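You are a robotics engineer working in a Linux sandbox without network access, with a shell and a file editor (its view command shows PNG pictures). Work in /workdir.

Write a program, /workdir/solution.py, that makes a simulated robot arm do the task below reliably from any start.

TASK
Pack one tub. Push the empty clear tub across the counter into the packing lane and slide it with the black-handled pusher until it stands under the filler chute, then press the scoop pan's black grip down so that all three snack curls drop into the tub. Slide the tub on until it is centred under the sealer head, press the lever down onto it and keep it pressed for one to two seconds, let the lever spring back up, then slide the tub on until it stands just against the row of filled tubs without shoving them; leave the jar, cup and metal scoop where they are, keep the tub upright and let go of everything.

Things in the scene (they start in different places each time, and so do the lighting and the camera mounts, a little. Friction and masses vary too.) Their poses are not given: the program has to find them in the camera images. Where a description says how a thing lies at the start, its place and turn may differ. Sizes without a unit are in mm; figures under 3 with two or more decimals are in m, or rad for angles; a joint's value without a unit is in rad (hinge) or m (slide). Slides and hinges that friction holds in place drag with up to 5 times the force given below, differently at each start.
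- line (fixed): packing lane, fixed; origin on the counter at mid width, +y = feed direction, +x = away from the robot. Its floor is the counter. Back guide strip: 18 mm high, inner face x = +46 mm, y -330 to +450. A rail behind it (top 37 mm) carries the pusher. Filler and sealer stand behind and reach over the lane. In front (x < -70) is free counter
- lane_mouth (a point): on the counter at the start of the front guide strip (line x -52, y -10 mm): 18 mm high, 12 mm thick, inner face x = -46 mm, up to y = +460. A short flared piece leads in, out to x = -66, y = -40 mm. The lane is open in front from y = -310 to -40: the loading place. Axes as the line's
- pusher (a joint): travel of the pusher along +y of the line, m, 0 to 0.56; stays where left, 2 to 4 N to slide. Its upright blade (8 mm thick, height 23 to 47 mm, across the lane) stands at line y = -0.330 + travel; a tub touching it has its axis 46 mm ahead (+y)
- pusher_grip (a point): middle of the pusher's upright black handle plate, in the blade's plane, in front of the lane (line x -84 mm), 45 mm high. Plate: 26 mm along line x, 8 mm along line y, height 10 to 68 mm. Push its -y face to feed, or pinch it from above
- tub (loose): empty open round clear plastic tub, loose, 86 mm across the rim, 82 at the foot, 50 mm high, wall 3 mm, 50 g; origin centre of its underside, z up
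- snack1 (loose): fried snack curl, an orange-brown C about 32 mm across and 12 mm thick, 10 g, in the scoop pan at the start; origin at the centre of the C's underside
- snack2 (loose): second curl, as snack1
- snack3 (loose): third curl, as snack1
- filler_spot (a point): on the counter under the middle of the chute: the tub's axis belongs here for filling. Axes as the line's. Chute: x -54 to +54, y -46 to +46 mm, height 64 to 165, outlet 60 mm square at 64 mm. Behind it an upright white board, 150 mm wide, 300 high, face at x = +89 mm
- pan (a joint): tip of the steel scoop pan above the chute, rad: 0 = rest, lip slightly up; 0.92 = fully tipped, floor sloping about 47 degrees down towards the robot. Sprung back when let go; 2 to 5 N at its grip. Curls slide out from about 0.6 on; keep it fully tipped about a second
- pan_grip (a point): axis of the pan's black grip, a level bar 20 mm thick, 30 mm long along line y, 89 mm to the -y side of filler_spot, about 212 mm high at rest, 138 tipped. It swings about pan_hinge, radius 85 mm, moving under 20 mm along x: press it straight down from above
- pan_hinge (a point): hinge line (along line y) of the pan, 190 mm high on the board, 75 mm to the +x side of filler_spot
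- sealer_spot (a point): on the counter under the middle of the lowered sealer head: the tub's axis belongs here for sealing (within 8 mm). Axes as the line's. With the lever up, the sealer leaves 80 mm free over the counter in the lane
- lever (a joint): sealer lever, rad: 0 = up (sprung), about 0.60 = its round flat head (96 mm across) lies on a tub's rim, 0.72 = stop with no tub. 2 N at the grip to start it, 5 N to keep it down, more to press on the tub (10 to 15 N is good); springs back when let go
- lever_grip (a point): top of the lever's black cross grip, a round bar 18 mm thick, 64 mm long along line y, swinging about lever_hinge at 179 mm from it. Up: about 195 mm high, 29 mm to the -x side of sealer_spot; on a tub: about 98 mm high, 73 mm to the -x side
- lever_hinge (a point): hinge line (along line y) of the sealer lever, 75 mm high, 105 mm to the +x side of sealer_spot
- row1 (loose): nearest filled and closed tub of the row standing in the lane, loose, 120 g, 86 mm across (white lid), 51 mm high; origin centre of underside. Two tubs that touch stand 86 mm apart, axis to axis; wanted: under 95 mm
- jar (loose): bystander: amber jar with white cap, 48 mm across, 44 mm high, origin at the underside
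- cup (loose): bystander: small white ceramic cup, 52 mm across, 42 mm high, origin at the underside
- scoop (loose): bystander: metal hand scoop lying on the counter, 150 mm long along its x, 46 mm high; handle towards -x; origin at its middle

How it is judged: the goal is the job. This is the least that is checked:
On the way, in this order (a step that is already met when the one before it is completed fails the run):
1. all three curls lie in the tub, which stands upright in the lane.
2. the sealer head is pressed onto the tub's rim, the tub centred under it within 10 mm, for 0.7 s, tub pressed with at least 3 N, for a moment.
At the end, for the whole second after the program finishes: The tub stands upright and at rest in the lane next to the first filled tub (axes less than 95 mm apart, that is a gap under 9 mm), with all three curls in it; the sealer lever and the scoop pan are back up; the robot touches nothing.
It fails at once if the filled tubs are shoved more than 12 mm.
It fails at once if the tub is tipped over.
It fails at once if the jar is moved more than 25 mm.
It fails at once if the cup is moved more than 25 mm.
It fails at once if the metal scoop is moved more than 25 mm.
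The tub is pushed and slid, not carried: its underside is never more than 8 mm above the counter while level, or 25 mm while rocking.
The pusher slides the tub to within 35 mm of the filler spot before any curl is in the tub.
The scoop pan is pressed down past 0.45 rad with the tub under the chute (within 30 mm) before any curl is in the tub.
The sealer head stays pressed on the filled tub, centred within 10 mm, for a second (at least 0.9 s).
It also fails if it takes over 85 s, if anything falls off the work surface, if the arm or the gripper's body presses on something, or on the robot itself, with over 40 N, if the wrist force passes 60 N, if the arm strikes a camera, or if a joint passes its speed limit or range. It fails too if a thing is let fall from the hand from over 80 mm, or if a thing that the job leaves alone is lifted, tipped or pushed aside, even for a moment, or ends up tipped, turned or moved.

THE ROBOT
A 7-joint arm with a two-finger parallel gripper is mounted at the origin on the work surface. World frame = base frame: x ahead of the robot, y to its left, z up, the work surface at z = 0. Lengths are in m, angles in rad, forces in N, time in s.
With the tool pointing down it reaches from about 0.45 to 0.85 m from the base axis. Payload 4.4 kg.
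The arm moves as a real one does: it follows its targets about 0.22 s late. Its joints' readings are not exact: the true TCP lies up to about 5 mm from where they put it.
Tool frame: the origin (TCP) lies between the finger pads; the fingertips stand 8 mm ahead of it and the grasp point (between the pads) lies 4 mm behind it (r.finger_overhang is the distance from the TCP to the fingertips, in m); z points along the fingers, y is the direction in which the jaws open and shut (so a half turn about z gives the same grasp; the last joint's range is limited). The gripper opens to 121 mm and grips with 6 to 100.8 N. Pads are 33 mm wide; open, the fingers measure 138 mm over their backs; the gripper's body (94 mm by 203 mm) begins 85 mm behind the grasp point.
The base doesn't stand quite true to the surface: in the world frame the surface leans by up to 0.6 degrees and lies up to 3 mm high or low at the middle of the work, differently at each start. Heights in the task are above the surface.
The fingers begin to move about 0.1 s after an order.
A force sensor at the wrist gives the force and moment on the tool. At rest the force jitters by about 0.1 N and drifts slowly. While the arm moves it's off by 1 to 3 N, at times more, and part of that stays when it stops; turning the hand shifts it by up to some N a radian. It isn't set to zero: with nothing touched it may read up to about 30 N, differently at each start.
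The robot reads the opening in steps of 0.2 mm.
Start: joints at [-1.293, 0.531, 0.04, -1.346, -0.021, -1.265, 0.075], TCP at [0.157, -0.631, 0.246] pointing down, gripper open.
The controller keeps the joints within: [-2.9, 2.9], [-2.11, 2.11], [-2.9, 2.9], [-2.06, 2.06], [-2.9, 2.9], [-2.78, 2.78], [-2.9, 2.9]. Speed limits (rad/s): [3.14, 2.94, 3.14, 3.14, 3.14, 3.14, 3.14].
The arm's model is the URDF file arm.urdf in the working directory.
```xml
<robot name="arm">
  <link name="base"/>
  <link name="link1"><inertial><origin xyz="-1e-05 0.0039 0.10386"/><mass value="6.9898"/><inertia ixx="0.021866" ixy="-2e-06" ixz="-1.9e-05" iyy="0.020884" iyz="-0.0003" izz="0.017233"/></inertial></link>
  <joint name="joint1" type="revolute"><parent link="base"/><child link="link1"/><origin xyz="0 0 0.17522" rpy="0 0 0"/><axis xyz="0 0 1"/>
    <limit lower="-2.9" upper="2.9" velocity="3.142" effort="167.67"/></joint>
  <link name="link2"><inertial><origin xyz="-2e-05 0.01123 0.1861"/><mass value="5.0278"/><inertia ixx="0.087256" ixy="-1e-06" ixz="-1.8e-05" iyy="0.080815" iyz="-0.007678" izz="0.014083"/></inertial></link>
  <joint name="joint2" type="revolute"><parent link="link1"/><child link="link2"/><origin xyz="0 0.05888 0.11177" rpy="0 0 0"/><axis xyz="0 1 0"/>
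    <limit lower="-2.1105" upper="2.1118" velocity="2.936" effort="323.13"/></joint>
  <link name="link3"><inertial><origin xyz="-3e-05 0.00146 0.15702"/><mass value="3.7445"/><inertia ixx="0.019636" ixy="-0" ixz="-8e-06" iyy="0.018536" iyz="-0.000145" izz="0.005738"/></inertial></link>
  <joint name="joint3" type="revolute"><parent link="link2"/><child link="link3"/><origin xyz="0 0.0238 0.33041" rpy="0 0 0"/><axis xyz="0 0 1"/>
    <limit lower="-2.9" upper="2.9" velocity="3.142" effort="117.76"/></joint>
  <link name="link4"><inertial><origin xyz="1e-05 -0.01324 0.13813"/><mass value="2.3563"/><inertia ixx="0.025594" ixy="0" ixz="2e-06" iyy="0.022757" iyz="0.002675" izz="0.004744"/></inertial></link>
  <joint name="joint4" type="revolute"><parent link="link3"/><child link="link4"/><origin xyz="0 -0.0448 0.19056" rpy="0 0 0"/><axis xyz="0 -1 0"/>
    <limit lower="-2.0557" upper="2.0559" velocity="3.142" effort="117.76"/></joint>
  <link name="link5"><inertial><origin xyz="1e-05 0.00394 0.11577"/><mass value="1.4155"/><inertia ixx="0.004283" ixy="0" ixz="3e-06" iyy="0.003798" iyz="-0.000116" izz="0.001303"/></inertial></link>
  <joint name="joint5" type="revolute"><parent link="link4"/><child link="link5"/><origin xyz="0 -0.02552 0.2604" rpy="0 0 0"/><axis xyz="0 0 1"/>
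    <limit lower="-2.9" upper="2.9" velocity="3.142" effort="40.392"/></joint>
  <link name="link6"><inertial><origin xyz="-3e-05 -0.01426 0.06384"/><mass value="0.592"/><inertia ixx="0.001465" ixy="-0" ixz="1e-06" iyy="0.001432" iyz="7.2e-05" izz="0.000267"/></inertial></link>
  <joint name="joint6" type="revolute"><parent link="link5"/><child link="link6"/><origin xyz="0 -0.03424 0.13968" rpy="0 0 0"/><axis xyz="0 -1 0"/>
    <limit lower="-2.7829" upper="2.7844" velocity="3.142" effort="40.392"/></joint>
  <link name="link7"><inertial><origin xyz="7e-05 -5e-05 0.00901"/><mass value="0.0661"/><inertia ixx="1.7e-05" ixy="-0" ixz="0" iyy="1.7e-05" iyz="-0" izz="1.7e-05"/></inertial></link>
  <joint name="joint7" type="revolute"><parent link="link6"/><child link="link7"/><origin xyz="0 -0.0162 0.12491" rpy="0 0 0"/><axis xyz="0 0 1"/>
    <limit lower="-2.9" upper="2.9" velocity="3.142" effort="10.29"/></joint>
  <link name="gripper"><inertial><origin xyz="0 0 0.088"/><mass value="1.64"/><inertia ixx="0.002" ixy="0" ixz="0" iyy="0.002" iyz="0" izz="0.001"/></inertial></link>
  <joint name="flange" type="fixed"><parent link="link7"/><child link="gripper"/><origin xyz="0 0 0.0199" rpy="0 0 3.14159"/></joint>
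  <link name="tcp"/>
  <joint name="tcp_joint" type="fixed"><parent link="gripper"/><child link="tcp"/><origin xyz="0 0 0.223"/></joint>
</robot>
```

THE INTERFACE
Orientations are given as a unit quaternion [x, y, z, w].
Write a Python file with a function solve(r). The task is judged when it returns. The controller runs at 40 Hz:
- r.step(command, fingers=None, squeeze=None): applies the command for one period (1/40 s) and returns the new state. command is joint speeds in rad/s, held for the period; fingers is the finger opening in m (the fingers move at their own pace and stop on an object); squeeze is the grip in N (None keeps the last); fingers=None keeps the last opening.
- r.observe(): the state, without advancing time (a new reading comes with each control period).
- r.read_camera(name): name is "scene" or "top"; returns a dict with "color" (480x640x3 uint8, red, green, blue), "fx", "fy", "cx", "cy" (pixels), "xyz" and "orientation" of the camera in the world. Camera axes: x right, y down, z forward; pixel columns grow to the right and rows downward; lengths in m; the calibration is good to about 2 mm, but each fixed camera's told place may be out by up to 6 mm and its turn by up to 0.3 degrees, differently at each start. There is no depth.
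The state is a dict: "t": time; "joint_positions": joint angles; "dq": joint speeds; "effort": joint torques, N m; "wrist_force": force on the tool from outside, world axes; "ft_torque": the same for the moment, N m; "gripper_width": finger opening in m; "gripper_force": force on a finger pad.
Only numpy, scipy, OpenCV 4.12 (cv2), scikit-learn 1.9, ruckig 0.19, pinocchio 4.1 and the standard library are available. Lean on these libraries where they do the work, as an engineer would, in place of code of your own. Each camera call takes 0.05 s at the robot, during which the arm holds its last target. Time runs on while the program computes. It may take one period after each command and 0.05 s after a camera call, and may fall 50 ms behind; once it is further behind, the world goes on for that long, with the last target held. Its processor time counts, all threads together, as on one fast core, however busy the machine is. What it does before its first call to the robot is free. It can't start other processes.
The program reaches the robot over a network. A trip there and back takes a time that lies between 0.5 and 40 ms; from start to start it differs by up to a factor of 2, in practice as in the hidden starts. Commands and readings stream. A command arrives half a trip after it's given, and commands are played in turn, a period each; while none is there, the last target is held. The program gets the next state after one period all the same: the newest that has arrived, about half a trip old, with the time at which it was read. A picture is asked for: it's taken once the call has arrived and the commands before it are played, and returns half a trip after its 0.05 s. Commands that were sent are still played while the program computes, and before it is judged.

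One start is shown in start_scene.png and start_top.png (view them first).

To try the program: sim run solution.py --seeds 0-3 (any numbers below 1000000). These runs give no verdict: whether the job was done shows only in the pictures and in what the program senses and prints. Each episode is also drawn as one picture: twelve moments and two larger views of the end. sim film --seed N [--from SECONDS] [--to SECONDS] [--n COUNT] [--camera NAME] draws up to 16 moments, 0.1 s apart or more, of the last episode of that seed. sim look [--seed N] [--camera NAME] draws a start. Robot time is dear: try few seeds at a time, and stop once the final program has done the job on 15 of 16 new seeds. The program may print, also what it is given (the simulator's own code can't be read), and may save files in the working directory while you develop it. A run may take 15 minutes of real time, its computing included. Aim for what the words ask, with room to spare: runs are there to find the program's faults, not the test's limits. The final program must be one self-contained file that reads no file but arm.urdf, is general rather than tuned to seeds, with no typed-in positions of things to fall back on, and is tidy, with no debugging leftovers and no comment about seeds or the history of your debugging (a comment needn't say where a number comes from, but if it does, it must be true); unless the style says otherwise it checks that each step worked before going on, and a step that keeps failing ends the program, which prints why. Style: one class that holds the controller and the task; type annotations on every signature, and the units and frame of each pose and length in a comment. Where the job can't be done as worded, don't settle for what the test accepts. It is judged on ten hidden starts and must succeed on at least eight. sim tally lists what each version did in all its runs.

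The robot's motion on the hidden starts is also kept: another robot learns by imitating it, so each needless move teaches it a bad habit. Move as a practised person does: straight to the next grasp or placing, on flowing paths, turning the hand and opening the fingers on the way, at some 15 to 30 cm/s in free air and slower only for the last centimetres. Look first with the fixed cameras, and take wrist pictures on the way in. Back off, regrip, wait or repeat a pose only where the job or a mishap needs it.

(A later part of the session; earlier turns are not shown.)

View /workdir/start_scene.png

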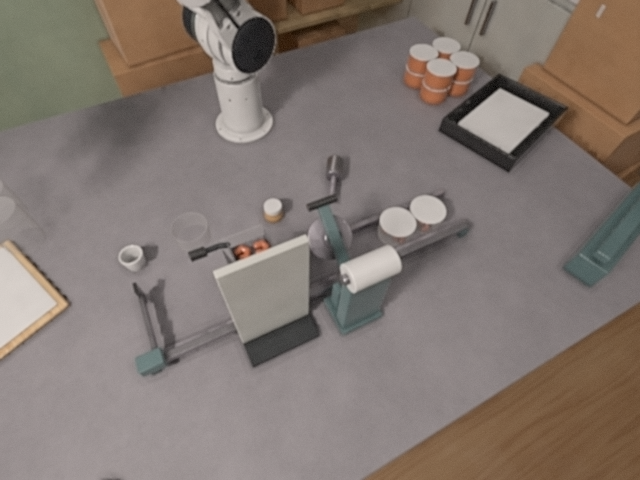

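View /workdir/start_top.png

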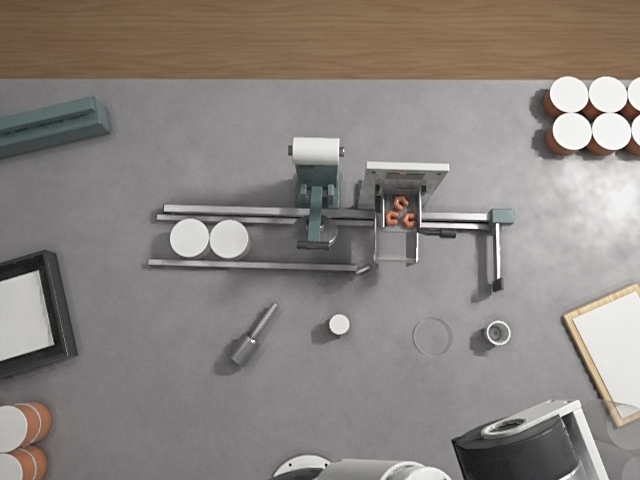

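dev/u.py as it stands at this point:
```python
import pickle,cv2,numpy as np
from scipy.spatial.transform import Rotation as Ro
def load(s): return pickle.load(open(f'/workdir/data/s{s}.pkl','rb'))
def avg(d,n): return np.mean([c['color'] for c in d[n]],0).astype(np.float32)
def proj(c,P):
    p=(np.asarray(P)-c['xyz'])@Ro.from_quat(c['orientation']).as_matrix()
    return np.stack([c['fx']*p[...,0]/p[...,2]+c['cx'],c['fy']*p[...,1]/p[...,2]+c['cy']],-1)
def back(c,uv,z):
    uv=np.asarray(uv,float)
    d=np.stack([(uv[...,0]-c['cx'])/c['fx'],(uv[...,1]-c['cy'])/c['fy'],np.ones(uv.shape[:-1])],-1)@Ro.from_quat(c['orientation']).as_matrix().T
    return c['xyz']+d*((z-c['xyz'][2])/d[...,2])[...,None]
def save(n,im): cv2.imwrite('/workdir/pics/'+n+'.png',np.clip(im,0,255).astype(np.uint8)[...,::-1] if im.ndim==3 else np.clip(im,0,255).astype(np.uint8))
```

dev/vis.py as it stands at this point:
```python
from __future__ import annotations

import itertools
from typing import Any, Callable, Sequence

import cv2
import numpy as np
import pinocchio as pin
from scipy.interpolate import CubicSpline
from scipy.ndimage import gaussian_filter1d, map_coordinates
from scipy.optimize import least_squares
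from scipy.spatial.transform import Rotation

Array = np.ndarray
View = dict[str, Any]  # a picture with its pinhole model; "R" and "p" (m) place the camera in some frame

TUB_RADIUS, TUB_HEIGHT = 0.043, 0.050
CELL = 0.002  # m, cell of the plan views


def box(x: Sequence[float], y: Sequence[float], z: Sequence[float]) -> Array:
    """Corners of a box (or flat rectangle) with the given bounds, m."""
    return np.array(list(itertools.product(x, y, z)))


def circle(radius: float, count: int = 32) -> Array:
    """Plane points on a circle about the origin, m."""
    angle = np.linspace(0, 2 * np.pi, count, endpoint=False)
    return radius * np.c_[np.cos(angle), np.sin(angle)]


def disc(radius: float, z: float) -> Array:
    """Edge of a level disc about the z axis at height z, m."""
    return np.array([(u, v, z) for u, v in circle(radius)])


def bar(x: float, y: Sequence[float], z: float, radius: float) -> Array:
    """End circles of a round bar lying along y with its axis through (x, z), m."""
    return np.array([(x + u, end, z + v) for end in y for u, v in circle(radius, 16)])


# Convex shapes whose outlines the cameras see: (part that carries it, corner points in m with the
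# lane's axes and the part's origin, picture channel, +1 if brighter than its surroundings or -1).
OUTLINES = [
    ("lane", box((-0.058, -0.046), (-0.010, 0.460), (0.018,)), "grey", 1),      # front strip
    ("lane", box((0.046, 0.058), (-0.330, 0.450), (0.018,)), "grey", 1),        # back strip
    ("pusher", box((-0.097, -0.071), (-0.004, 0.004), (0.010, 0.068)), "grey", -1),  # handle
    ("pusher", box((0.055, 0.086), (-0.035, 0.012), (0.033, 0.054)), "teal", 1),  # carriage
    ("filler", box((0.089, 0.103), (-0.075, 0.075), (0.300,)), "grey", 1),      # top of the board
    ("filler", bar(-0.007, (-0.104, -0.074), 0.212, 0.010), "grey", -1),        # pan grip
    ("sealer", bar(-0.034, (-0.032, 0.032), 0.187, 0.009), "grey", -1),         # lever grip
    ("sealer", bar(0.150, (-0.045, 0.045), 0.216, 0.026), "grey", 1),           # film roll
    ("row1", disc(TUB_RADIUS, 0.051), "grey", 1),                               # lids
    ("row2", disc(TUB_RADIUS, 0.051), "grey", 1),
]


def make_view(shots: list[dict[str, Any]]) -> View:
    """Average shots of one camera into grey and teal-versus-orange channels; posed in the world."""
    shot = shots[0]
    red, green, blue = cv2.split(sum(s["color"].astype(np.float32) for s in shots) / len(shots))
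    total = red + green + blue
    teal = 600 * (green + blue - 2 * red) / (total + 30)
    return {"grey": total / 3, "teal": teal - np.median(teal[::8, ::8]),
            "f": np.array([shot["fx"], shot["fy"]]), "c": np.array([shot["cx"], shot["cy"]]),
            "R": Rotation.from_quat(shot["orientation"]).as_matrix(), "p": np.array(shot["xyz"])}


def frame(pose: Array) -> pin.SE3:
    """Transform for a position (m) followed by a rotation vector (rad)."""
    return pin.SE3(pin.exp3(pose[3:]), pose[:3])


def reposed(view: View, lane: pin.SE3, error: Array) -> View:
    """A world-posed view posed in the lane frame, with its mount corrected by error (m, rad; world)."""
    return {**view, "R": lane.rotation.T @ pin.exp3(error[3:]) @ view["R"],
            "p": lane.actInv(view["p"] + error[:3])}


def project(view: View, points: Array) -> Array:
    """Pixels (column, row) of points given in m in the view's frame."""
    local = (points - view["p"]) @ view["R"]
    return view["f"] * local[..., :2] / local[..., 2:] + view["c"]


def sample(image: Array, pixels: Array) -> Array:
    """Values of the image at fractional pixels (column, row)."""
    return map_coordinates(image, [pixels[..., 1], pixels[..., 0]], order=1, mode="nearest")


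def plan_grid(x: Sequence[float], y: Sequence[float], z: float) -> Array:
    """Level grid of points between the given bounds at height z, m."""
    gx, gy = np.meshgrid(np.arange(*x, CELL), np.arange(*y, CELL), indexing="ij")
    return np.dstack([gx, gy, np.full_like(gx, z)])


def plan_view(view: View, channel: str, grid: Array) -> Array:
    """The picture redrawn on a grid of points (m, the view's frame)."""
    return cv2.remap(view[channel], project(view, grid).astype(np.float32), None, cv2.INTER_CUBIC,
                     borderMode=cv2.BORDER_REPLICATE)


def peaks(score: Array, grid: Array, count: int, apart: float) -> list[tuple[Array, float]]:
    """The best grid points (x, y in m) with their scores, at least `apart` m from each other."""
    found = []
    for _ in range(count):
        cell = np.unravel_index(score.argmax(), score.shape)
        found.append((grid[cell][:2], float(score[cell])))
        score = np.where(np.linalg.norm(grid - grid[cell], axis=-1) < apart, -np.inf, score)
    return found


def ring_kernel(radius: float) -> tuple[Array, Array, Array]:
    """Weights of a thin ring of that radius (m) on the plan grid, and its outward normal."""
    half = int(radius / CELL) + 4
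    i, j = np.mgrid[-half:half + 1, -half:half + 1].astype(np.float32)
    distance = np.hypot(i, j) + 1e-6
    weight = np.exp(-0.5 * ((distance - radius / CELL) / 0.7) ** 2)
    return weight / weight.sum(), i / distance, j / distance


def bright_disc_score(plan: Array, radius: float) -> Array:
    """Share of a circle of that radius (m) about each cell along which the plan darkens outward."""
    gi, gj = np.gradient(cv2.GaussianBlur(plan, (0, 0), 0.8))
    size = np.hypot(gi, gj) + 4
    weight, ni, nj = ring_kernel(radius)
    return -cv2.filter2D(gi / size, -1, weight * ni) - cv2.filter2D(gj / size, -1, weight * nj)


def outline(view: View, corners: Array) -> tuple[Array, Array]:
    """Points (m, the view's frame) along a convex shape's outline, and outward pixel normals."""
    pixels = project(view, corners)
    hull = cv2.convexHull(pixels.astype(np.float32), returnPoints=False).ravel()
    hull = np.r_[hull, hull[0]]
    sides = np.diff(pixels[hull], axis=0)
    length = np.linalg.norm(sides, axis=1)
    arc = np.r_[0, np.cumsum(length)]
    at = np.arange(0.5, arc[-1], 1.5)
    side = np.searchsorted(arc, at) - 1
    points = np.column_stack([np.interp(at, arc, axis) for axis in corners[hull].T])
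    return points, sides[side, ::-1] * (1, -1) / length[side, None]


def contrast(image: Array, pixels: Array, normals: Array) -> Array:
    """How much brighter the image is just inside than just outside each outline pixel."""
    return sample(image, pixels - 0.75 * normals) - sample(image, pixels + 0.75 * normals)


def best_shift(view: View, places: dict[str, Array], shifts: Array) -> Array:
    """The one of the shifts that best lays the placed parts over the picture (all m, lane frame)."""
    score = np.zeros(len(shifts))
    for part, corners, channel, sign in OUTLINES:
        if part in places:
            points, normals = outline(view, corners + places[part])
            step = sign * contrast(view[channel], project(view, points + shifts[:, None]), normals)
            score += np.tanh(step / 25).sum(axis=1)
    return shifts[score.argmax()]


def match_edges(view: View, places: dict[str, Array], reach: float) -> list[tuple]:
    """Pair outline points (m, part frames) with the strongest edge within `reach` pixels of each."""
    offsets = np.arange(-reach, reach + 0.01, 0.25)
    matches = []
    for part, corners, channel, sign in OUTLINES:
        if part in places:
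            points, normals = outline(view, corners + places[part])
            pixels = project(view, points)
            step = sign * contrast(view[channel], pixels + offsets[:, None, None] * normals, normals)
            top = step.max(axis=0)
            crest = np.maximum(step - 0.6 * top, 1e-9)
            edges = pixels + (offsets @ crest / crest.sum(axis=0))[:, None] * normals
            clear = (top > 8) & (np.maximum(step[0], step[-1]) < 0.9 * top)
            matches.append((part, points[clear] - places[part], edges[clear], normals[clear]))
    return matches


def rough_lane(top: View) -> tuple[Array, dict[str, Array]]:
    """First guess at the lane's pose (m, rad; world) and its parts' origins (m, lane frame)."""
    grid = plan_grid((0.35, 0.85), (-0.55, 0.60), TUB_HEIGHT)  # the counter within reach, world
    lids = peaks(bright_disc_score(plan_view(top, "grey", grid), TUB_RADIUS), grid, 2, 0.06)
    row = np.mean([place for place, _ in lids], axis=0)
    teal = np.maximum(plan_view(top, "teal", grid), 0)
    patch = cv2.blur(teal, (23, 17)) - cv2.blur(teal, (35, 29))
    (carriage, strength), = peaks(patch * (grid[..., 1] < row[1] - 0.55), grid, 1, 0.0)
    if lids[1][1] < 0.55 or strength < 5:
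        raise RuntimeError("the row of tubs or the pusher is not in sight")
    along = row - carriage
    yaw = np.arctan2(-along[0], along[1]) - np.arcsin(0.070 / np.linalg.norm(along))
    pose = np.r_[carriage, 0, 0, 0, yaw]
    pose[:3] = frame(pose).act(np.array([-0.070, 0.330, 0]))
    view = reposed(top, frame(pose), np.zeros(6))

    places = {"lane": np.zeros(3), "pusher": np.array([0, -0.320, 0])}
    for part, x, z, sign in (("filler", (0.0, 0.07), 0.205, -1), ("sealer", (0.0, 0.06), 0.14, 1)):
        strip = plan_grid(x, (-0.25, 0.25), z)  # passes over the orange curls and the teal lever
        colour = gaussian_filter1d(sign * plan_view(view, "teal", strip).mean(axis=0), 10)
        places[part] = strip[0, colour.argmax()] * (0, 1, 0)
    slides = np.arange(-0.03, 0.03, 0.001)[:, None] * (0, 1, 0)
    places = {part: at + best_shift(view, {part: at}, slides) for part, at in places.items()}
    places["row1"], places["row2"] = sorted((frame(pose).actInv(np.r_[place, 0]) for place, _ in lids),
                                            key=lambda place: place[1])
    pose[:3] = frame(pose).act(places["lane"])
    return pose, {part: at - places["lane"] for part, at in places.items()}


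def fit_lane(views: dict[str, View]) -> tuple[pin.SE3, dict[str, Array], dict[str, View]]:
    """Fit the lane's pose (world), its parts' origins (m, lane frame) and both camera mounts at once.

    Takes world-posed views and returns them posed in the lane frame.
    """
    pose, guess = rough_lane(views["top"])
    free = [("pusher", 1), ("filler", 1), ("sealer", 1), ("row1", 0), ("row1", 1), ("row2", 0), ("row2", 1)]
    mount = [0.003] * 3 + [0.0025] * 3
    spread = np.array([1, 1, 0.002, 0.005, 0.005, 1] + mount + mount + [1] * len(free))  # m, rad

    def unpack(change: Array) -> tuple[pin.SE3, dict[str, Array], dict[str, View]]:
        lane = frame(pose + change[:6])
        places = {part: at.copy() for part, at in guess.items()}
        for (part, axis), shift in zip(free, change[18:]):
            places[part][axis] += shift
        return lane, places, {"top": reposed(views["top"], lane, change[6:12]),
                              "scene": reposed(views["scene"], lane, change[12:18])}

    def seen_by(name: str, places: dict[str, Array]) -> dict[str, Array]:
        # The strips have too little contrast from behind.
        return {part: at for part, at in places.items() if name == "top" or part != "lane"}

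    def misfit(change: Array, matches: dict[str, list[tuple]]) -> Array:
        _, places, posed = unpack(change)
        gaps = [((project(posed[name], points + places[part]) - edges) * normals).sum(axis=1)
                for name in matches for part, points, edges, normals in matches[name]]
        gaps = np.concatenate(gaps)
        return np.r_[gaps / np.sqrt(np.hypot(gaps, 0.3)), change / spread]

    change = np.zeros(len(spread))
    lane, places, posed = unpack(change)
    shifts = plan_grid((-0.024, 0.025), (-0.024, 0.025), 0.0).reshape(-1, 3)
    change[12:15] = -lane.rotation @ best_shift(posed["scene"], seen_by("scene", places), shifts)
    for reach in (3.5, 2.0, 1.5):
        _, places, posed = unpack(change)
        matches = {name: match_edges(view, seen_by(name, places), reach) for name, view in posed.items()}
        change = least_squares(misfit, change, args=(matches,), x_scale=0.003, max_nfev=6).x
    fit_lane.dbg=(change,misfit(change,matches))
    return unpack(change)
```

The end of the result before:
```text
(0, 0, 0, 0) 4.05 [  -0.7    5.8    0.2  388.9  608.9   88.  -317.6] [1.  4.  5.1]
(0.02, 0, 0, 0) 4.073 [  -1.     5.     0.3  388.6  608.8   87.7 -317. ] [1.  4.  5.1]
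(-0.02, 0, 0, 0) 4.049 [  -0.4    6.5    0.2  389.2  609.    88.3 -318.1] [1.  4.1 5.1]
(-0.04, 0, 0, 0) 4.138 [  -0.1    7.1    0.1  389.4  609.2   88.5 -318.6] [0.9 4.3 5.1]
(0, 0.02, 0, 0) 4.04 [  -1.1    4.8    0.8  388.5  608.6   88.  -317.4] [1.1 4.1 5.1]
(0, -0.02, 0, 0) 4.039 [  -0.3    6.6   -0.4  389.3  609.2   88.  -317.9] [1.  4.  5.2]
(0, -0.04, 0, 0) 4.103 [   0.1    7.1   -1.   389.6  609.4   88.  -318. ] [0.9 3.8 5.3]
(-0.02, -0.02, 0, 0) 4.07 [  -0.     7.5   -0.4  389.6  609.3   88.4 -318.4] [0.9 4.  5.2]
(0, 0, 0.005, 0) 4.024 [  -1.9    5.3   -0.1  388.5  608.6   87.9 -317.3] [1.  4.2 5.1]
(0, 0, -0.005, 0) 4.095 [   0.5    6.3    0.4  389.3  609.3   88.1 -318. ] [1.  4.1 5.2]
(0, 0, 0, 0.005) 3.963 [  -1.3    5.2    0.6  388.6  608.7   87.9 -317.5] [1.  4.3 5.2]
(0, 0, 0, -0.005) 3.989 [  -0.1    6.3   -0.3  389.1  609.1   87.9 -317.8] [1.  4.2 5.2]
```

```bash
cd /workdir/dev; python3 - <<'E'
s=open('vis.py').read()
s=s.replace('''    ("pusher", box((0.055, 0.086), (-0.035, 0.012)''','''    ("pusher", box((-0.071, 0.055), (-0.004, 0.004), (0.047,)), "grey", 1),     # top of the blade
    ("pusher", box((0.055, 0.086), (-0.036, 0.011)''')
s=s.replace('''def outline(''','''def ring_score(plan: Array, radius: float, faint: float) -> Array:
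    """How well edges of either sign, down to `faint` levels per cell, follow a circle (m) about each cell."""
    gi, gj = np.gradient(cv2.GaussianBlur(plan, (0, 0), 0.6))
    energy = gi ** 2 + gj ** 2 + faint ** 2
    weight, ni, nj = ring_kernel(radius, 1.2)
    return (cv2.filter2D((gi ** 2 - gj ** 2) / energy, -1, weight * (ni ** 2 - nj ** 2))
            + cv2.filter2D(2 * gi * gj / energy, -1, weight * 2 * ni * nj))


def find_tub(views: dict[str, View], x: Sequence[float], y: Sequence[float]) -> tuple[Array, float]:
    """The clear tub's axis within the bounds (m, lane frame), from its rim and foot, and a score."""
    rim, foot = plan_grid(np.add(x, (-0.05, 0.05)), np.add(y, (-0.05, 0.05)), TUB_HEIGHT), None
    foot = rim * (1, 1, 0)
    maps = [weight * ring_score(plan_view(view, "grey", grid), radius, 0.8)
                for view in views.values() for grid, radius, weight in ((rim, 0.0415, 1.0), (foot, 0.040, 0.5))]
    score=sum(maps)
    inner = np.s_[25:-25, 25:-25]
    find_tub.dbg=(peaks(score[inner], rim[inner], 2, 0.02),[peaks(m[inner], rim[inner], 1, 0.02)[0] for m in maps])
    return peaks(score[inner], rim[inner], 1, 0.0)[0]


def outline(''',1)
s=s.replace("def ring_kernel(radius: float)","def ring_kernel(radius: float, width: float)").replace("/ 0.7) ** 2","/ width) ** 2").replace("ring_kernel(radius)\n","ring_kernel(radius, 0.7)\n").replace("thin ring of that radius (m) on","ring of that radius (m) and width (cells) on")
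s+='''

def find_clutter(top: View, tub: Array) -> Array:
    """Points (m, lane frame) on the outlines of everything but the tub in front of the lane."""
    grid = plan_grid((-0.42, -0.074), (-0.46, 0.36), 0.035)
    plan = plan_view(top, "grey", grid)
    sharp = np.hypot(*np.gradient(cv2.GaussianBlur(np.log(plan + 20), (0, 0), 0.7)))
    find_clutter.dbg=sharp
    points = grid[sharp > 0.07][:, :2]
    return points[np.linalg.norm(points - tub, axis=1) > TUB_RADIUS + 0.014]
'''
open('vis.py','w').write(s)
E
cat > t4.py <<'E'
from u import *
import vis,time
from vis import *
np.set_printoptions(suppress=True,linewidth=200)
o=[]
for s in range(24):
    d=load(s);V={n:make_view(d[n][:3]) for n in ('top','scene')}
    lane,pl,P=fit_lane(V);t=time.process_time()
    tub,sc=find_tub(P,(-0.32,-0.11),(-0.40,0.20));a,b=find_tub.dbg
    print(s,'%.2f'%(time.process_time()-t),(lane.translation*1e3).round(),round(pl['pusher'][1]*1e3,1),(tub*1e3).round(),'%.2f %.2f'%(sc,a[1][1]),*[f'{((p-tub)*1e3).round()} {v:.2f}' for p,v in b])
    pts=find_clutter(P['top'],tub)
    g=plan_grid((-0.36,0.0),(-0.42,0.36),0.035);im=np.dstack([plan_view(P['top'],'grey',g)]*3)
    ij=((pts-g[0,0,:2])/CELL).round().astype(int);ij=ij[(ij>=0).all(1)];im[ij[:,0],ij[:,1]]=(255,0,0)
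    c=((tub-g[0,0,:2])/CELL).round().astype(int);cv2.circle(im,(int(c[1]),int(c[0])),2,(0,255,0));o.append(im)
save('z',np.vstack([np.hstack(o[i:i+4]) for i in range(0,24,4)]))
E
export OMP_NUM_THREADS=1 OPENBLAS_NUM_THREADS=1; python3 t4.py
```

View /workdir/pics/z.png

```text
0 0.06 [531. -54.   1.] -314.8 [-190. -312.] 1.76 0.75 [2. 0.] 0.74 [ 2. -2.] 0.38 [0. 0.] 0.52 [-32. 154.] 0.25
1 0.05 [614.  38.  -1.] -310.8 [-206. -168.] 1.82 0.89 [0. 2.] 0.71 [ 2. -2.] 0.35 [0. 0.] 0.62 [-34.  12.] 0.25
2 0.04 [627. -11.  -1.] -316.7 [-172.   40.] 1.79 0.88 [-2. -2.] 0.67 [2. 0.] 0.33 [0. 0.] 0.63 [ -44. -200.] 0.27
3 0.04 [591.   4.  -2.] -322.9 [-204. -164.] 1.71 0.86 [0. 0.] 0.73 [ 2. -2.] 0.35 [2. 0.] 0.50 [ 16. 212.] 0.28
4 0.05 [587. -33.  -1.] -323.1 [-186. -306.] 1.84 0.80 [-2.  2.] 0.76 [-2. -2.] 0.37 [2. 0.] 0.58 [-28. 144.] 0.27
5 0.06 [618.  20.  -2.] -311.0 [-194. -172.] 1.82 0.87 [-2.  0.] 0.68 [ 0. -2.] 0.34 [0. 0.] 0.65 [-36.   6.] 0.24
6 0.05 [583. -23.   1.] -320.8 [-194. -172.] 1.77 0.84 [0. 0.] 0.69 [ 2. -4.] 0.34 [-2.  0.] 0.58 [ -10. -134.] 0.30
7 0.06 [619. -49.  -1.] -313.3 [-202. -176.] 1.78 0.99 [0. 0.] 0.77 [ 0. -4.] 0.37 [ 40. 192.] 0.55 [  4. 206.] 0.32
8 0.06 [532.  42.  -1.] -320.8 [-184. -306.] 1.77 0.85 [0. 2.] 0.76 [ 2. -2.] 0.37 [ 20. 318.] 0.54 [-16. 346.] 0.29
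9 0.06 [577.  43.  -1.] -318.1 [-194. -308.] 1.87 0.98 [0. 2.] 0.75 [  4. -10.] 0.35 [-2.  2.] 0.77 [-32.   0.] 0.36
10 0.06 [609.  -9.  -0.] -328.1 [-206. -172.] 1.61 0.95 [0. 0.] 0.67 [ 0. -4.] 0.33 [0. 0.] 0.48 [ 20. 212.] 0.31
11 0.06 [593.  -7.  -3.] -309.9 [-180.   42.] 1.44 0.77 [-2. -2.] 0.54 [2. 2.] 0.25 [0. 0.] 0.50 [ -32. -208.] 0.24
12 0.06 [614. -34.  -1.] -312.3 [-206. -164.] 1.86 0.82 [-2.  2.] 0.69 [ 0. -2.] 0.34 [0. 0.] 0.63 [-2.  0.] 0.30
13 0.05 [589.  21.  -0.] -311.1 [-188. -312.] 1.75 1.07 [-2.  2.] 0.76 [  2. -10.] 0.35 [4. 2.] 0.69 [-36.  -2.] 0.36
14 0.06 [530. -71.  -1.] -310.3 [-196. -176.] 1.74 1.03 [0. 0.] 0.76 [ 0. -8.] 0.35 [2. 0.] 0.66 [-40.   2.] 0.31
15 0.06 [624.  44.  -1.] -324.3 [-182. -306.] 1.87 1.18 [-2.  0.] 0.70 [  4. -10.] 0.33 [0. 0.] 0.69 [-4.  0.] 0.27
16 0.06 [598. -49.  -1.] -309.8 [-172.   36.] 1.48 1.04 [0. 0.] 0.53 [4. 2.] 0.27 [2. 0.] 0.53 [-2.  0.] 0.22
17 0.06 [541. -75.  -1.] -319.2 [-188. -310.] 1.66 0.94 [0. 2.] 0.70 [0. 0.] 0.34 [  6. 146.] 0.62 [-34. 142.] 0.30
18 0.06 [633.   7.  -1.] -327.2 [-174.   40.] 1.87 1.27 [-2. -2.] 0.75 [ 0. -2.] 0.37 [0. 0.] 0.64 [-34.  14.] 0.30
19 0.06 [616.  19.  -2.] -313.9 [-180.   40.] 1.56 0.94 [-2. -2.] 0.60 [2. 2.] 0.30 [0. 0.] 0.57 [ -30. -340.] 0.30
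20 0.05 [594.  88.  -0.] -323.0 [-176.   38.] 1.48 0.86 [-4. -2.] 0.58 [-2.  0.] 0.28 [2. 0.] 0.58 [ -34. -200.] 0.28
21 0.06 [584.  66.   1.] -330.3 [-172.   32.] 1.26 1.10 [ 0. -2.] 0.53 [4. 4.] 0.27 [ -14. -200.] 0.65 [ -48. -190.] 0.31
22 0.07 [560. -90.  -0.] -315.6 [-188. -316.] 1.91 1.02 [0. 0.] 0.74 [  4. -18.] 0.35 [-2.  0.] 0.67 [-32. 138.] 0.33
23 0.07 [592.  62.   0.] -320.8 [-174.   40.] 1.41 0.97 [ 0. -2.] 0.56 [0. 2.] 0.26 [ -12. -206.] 0.61 [ -48. -194.] 0.30
```

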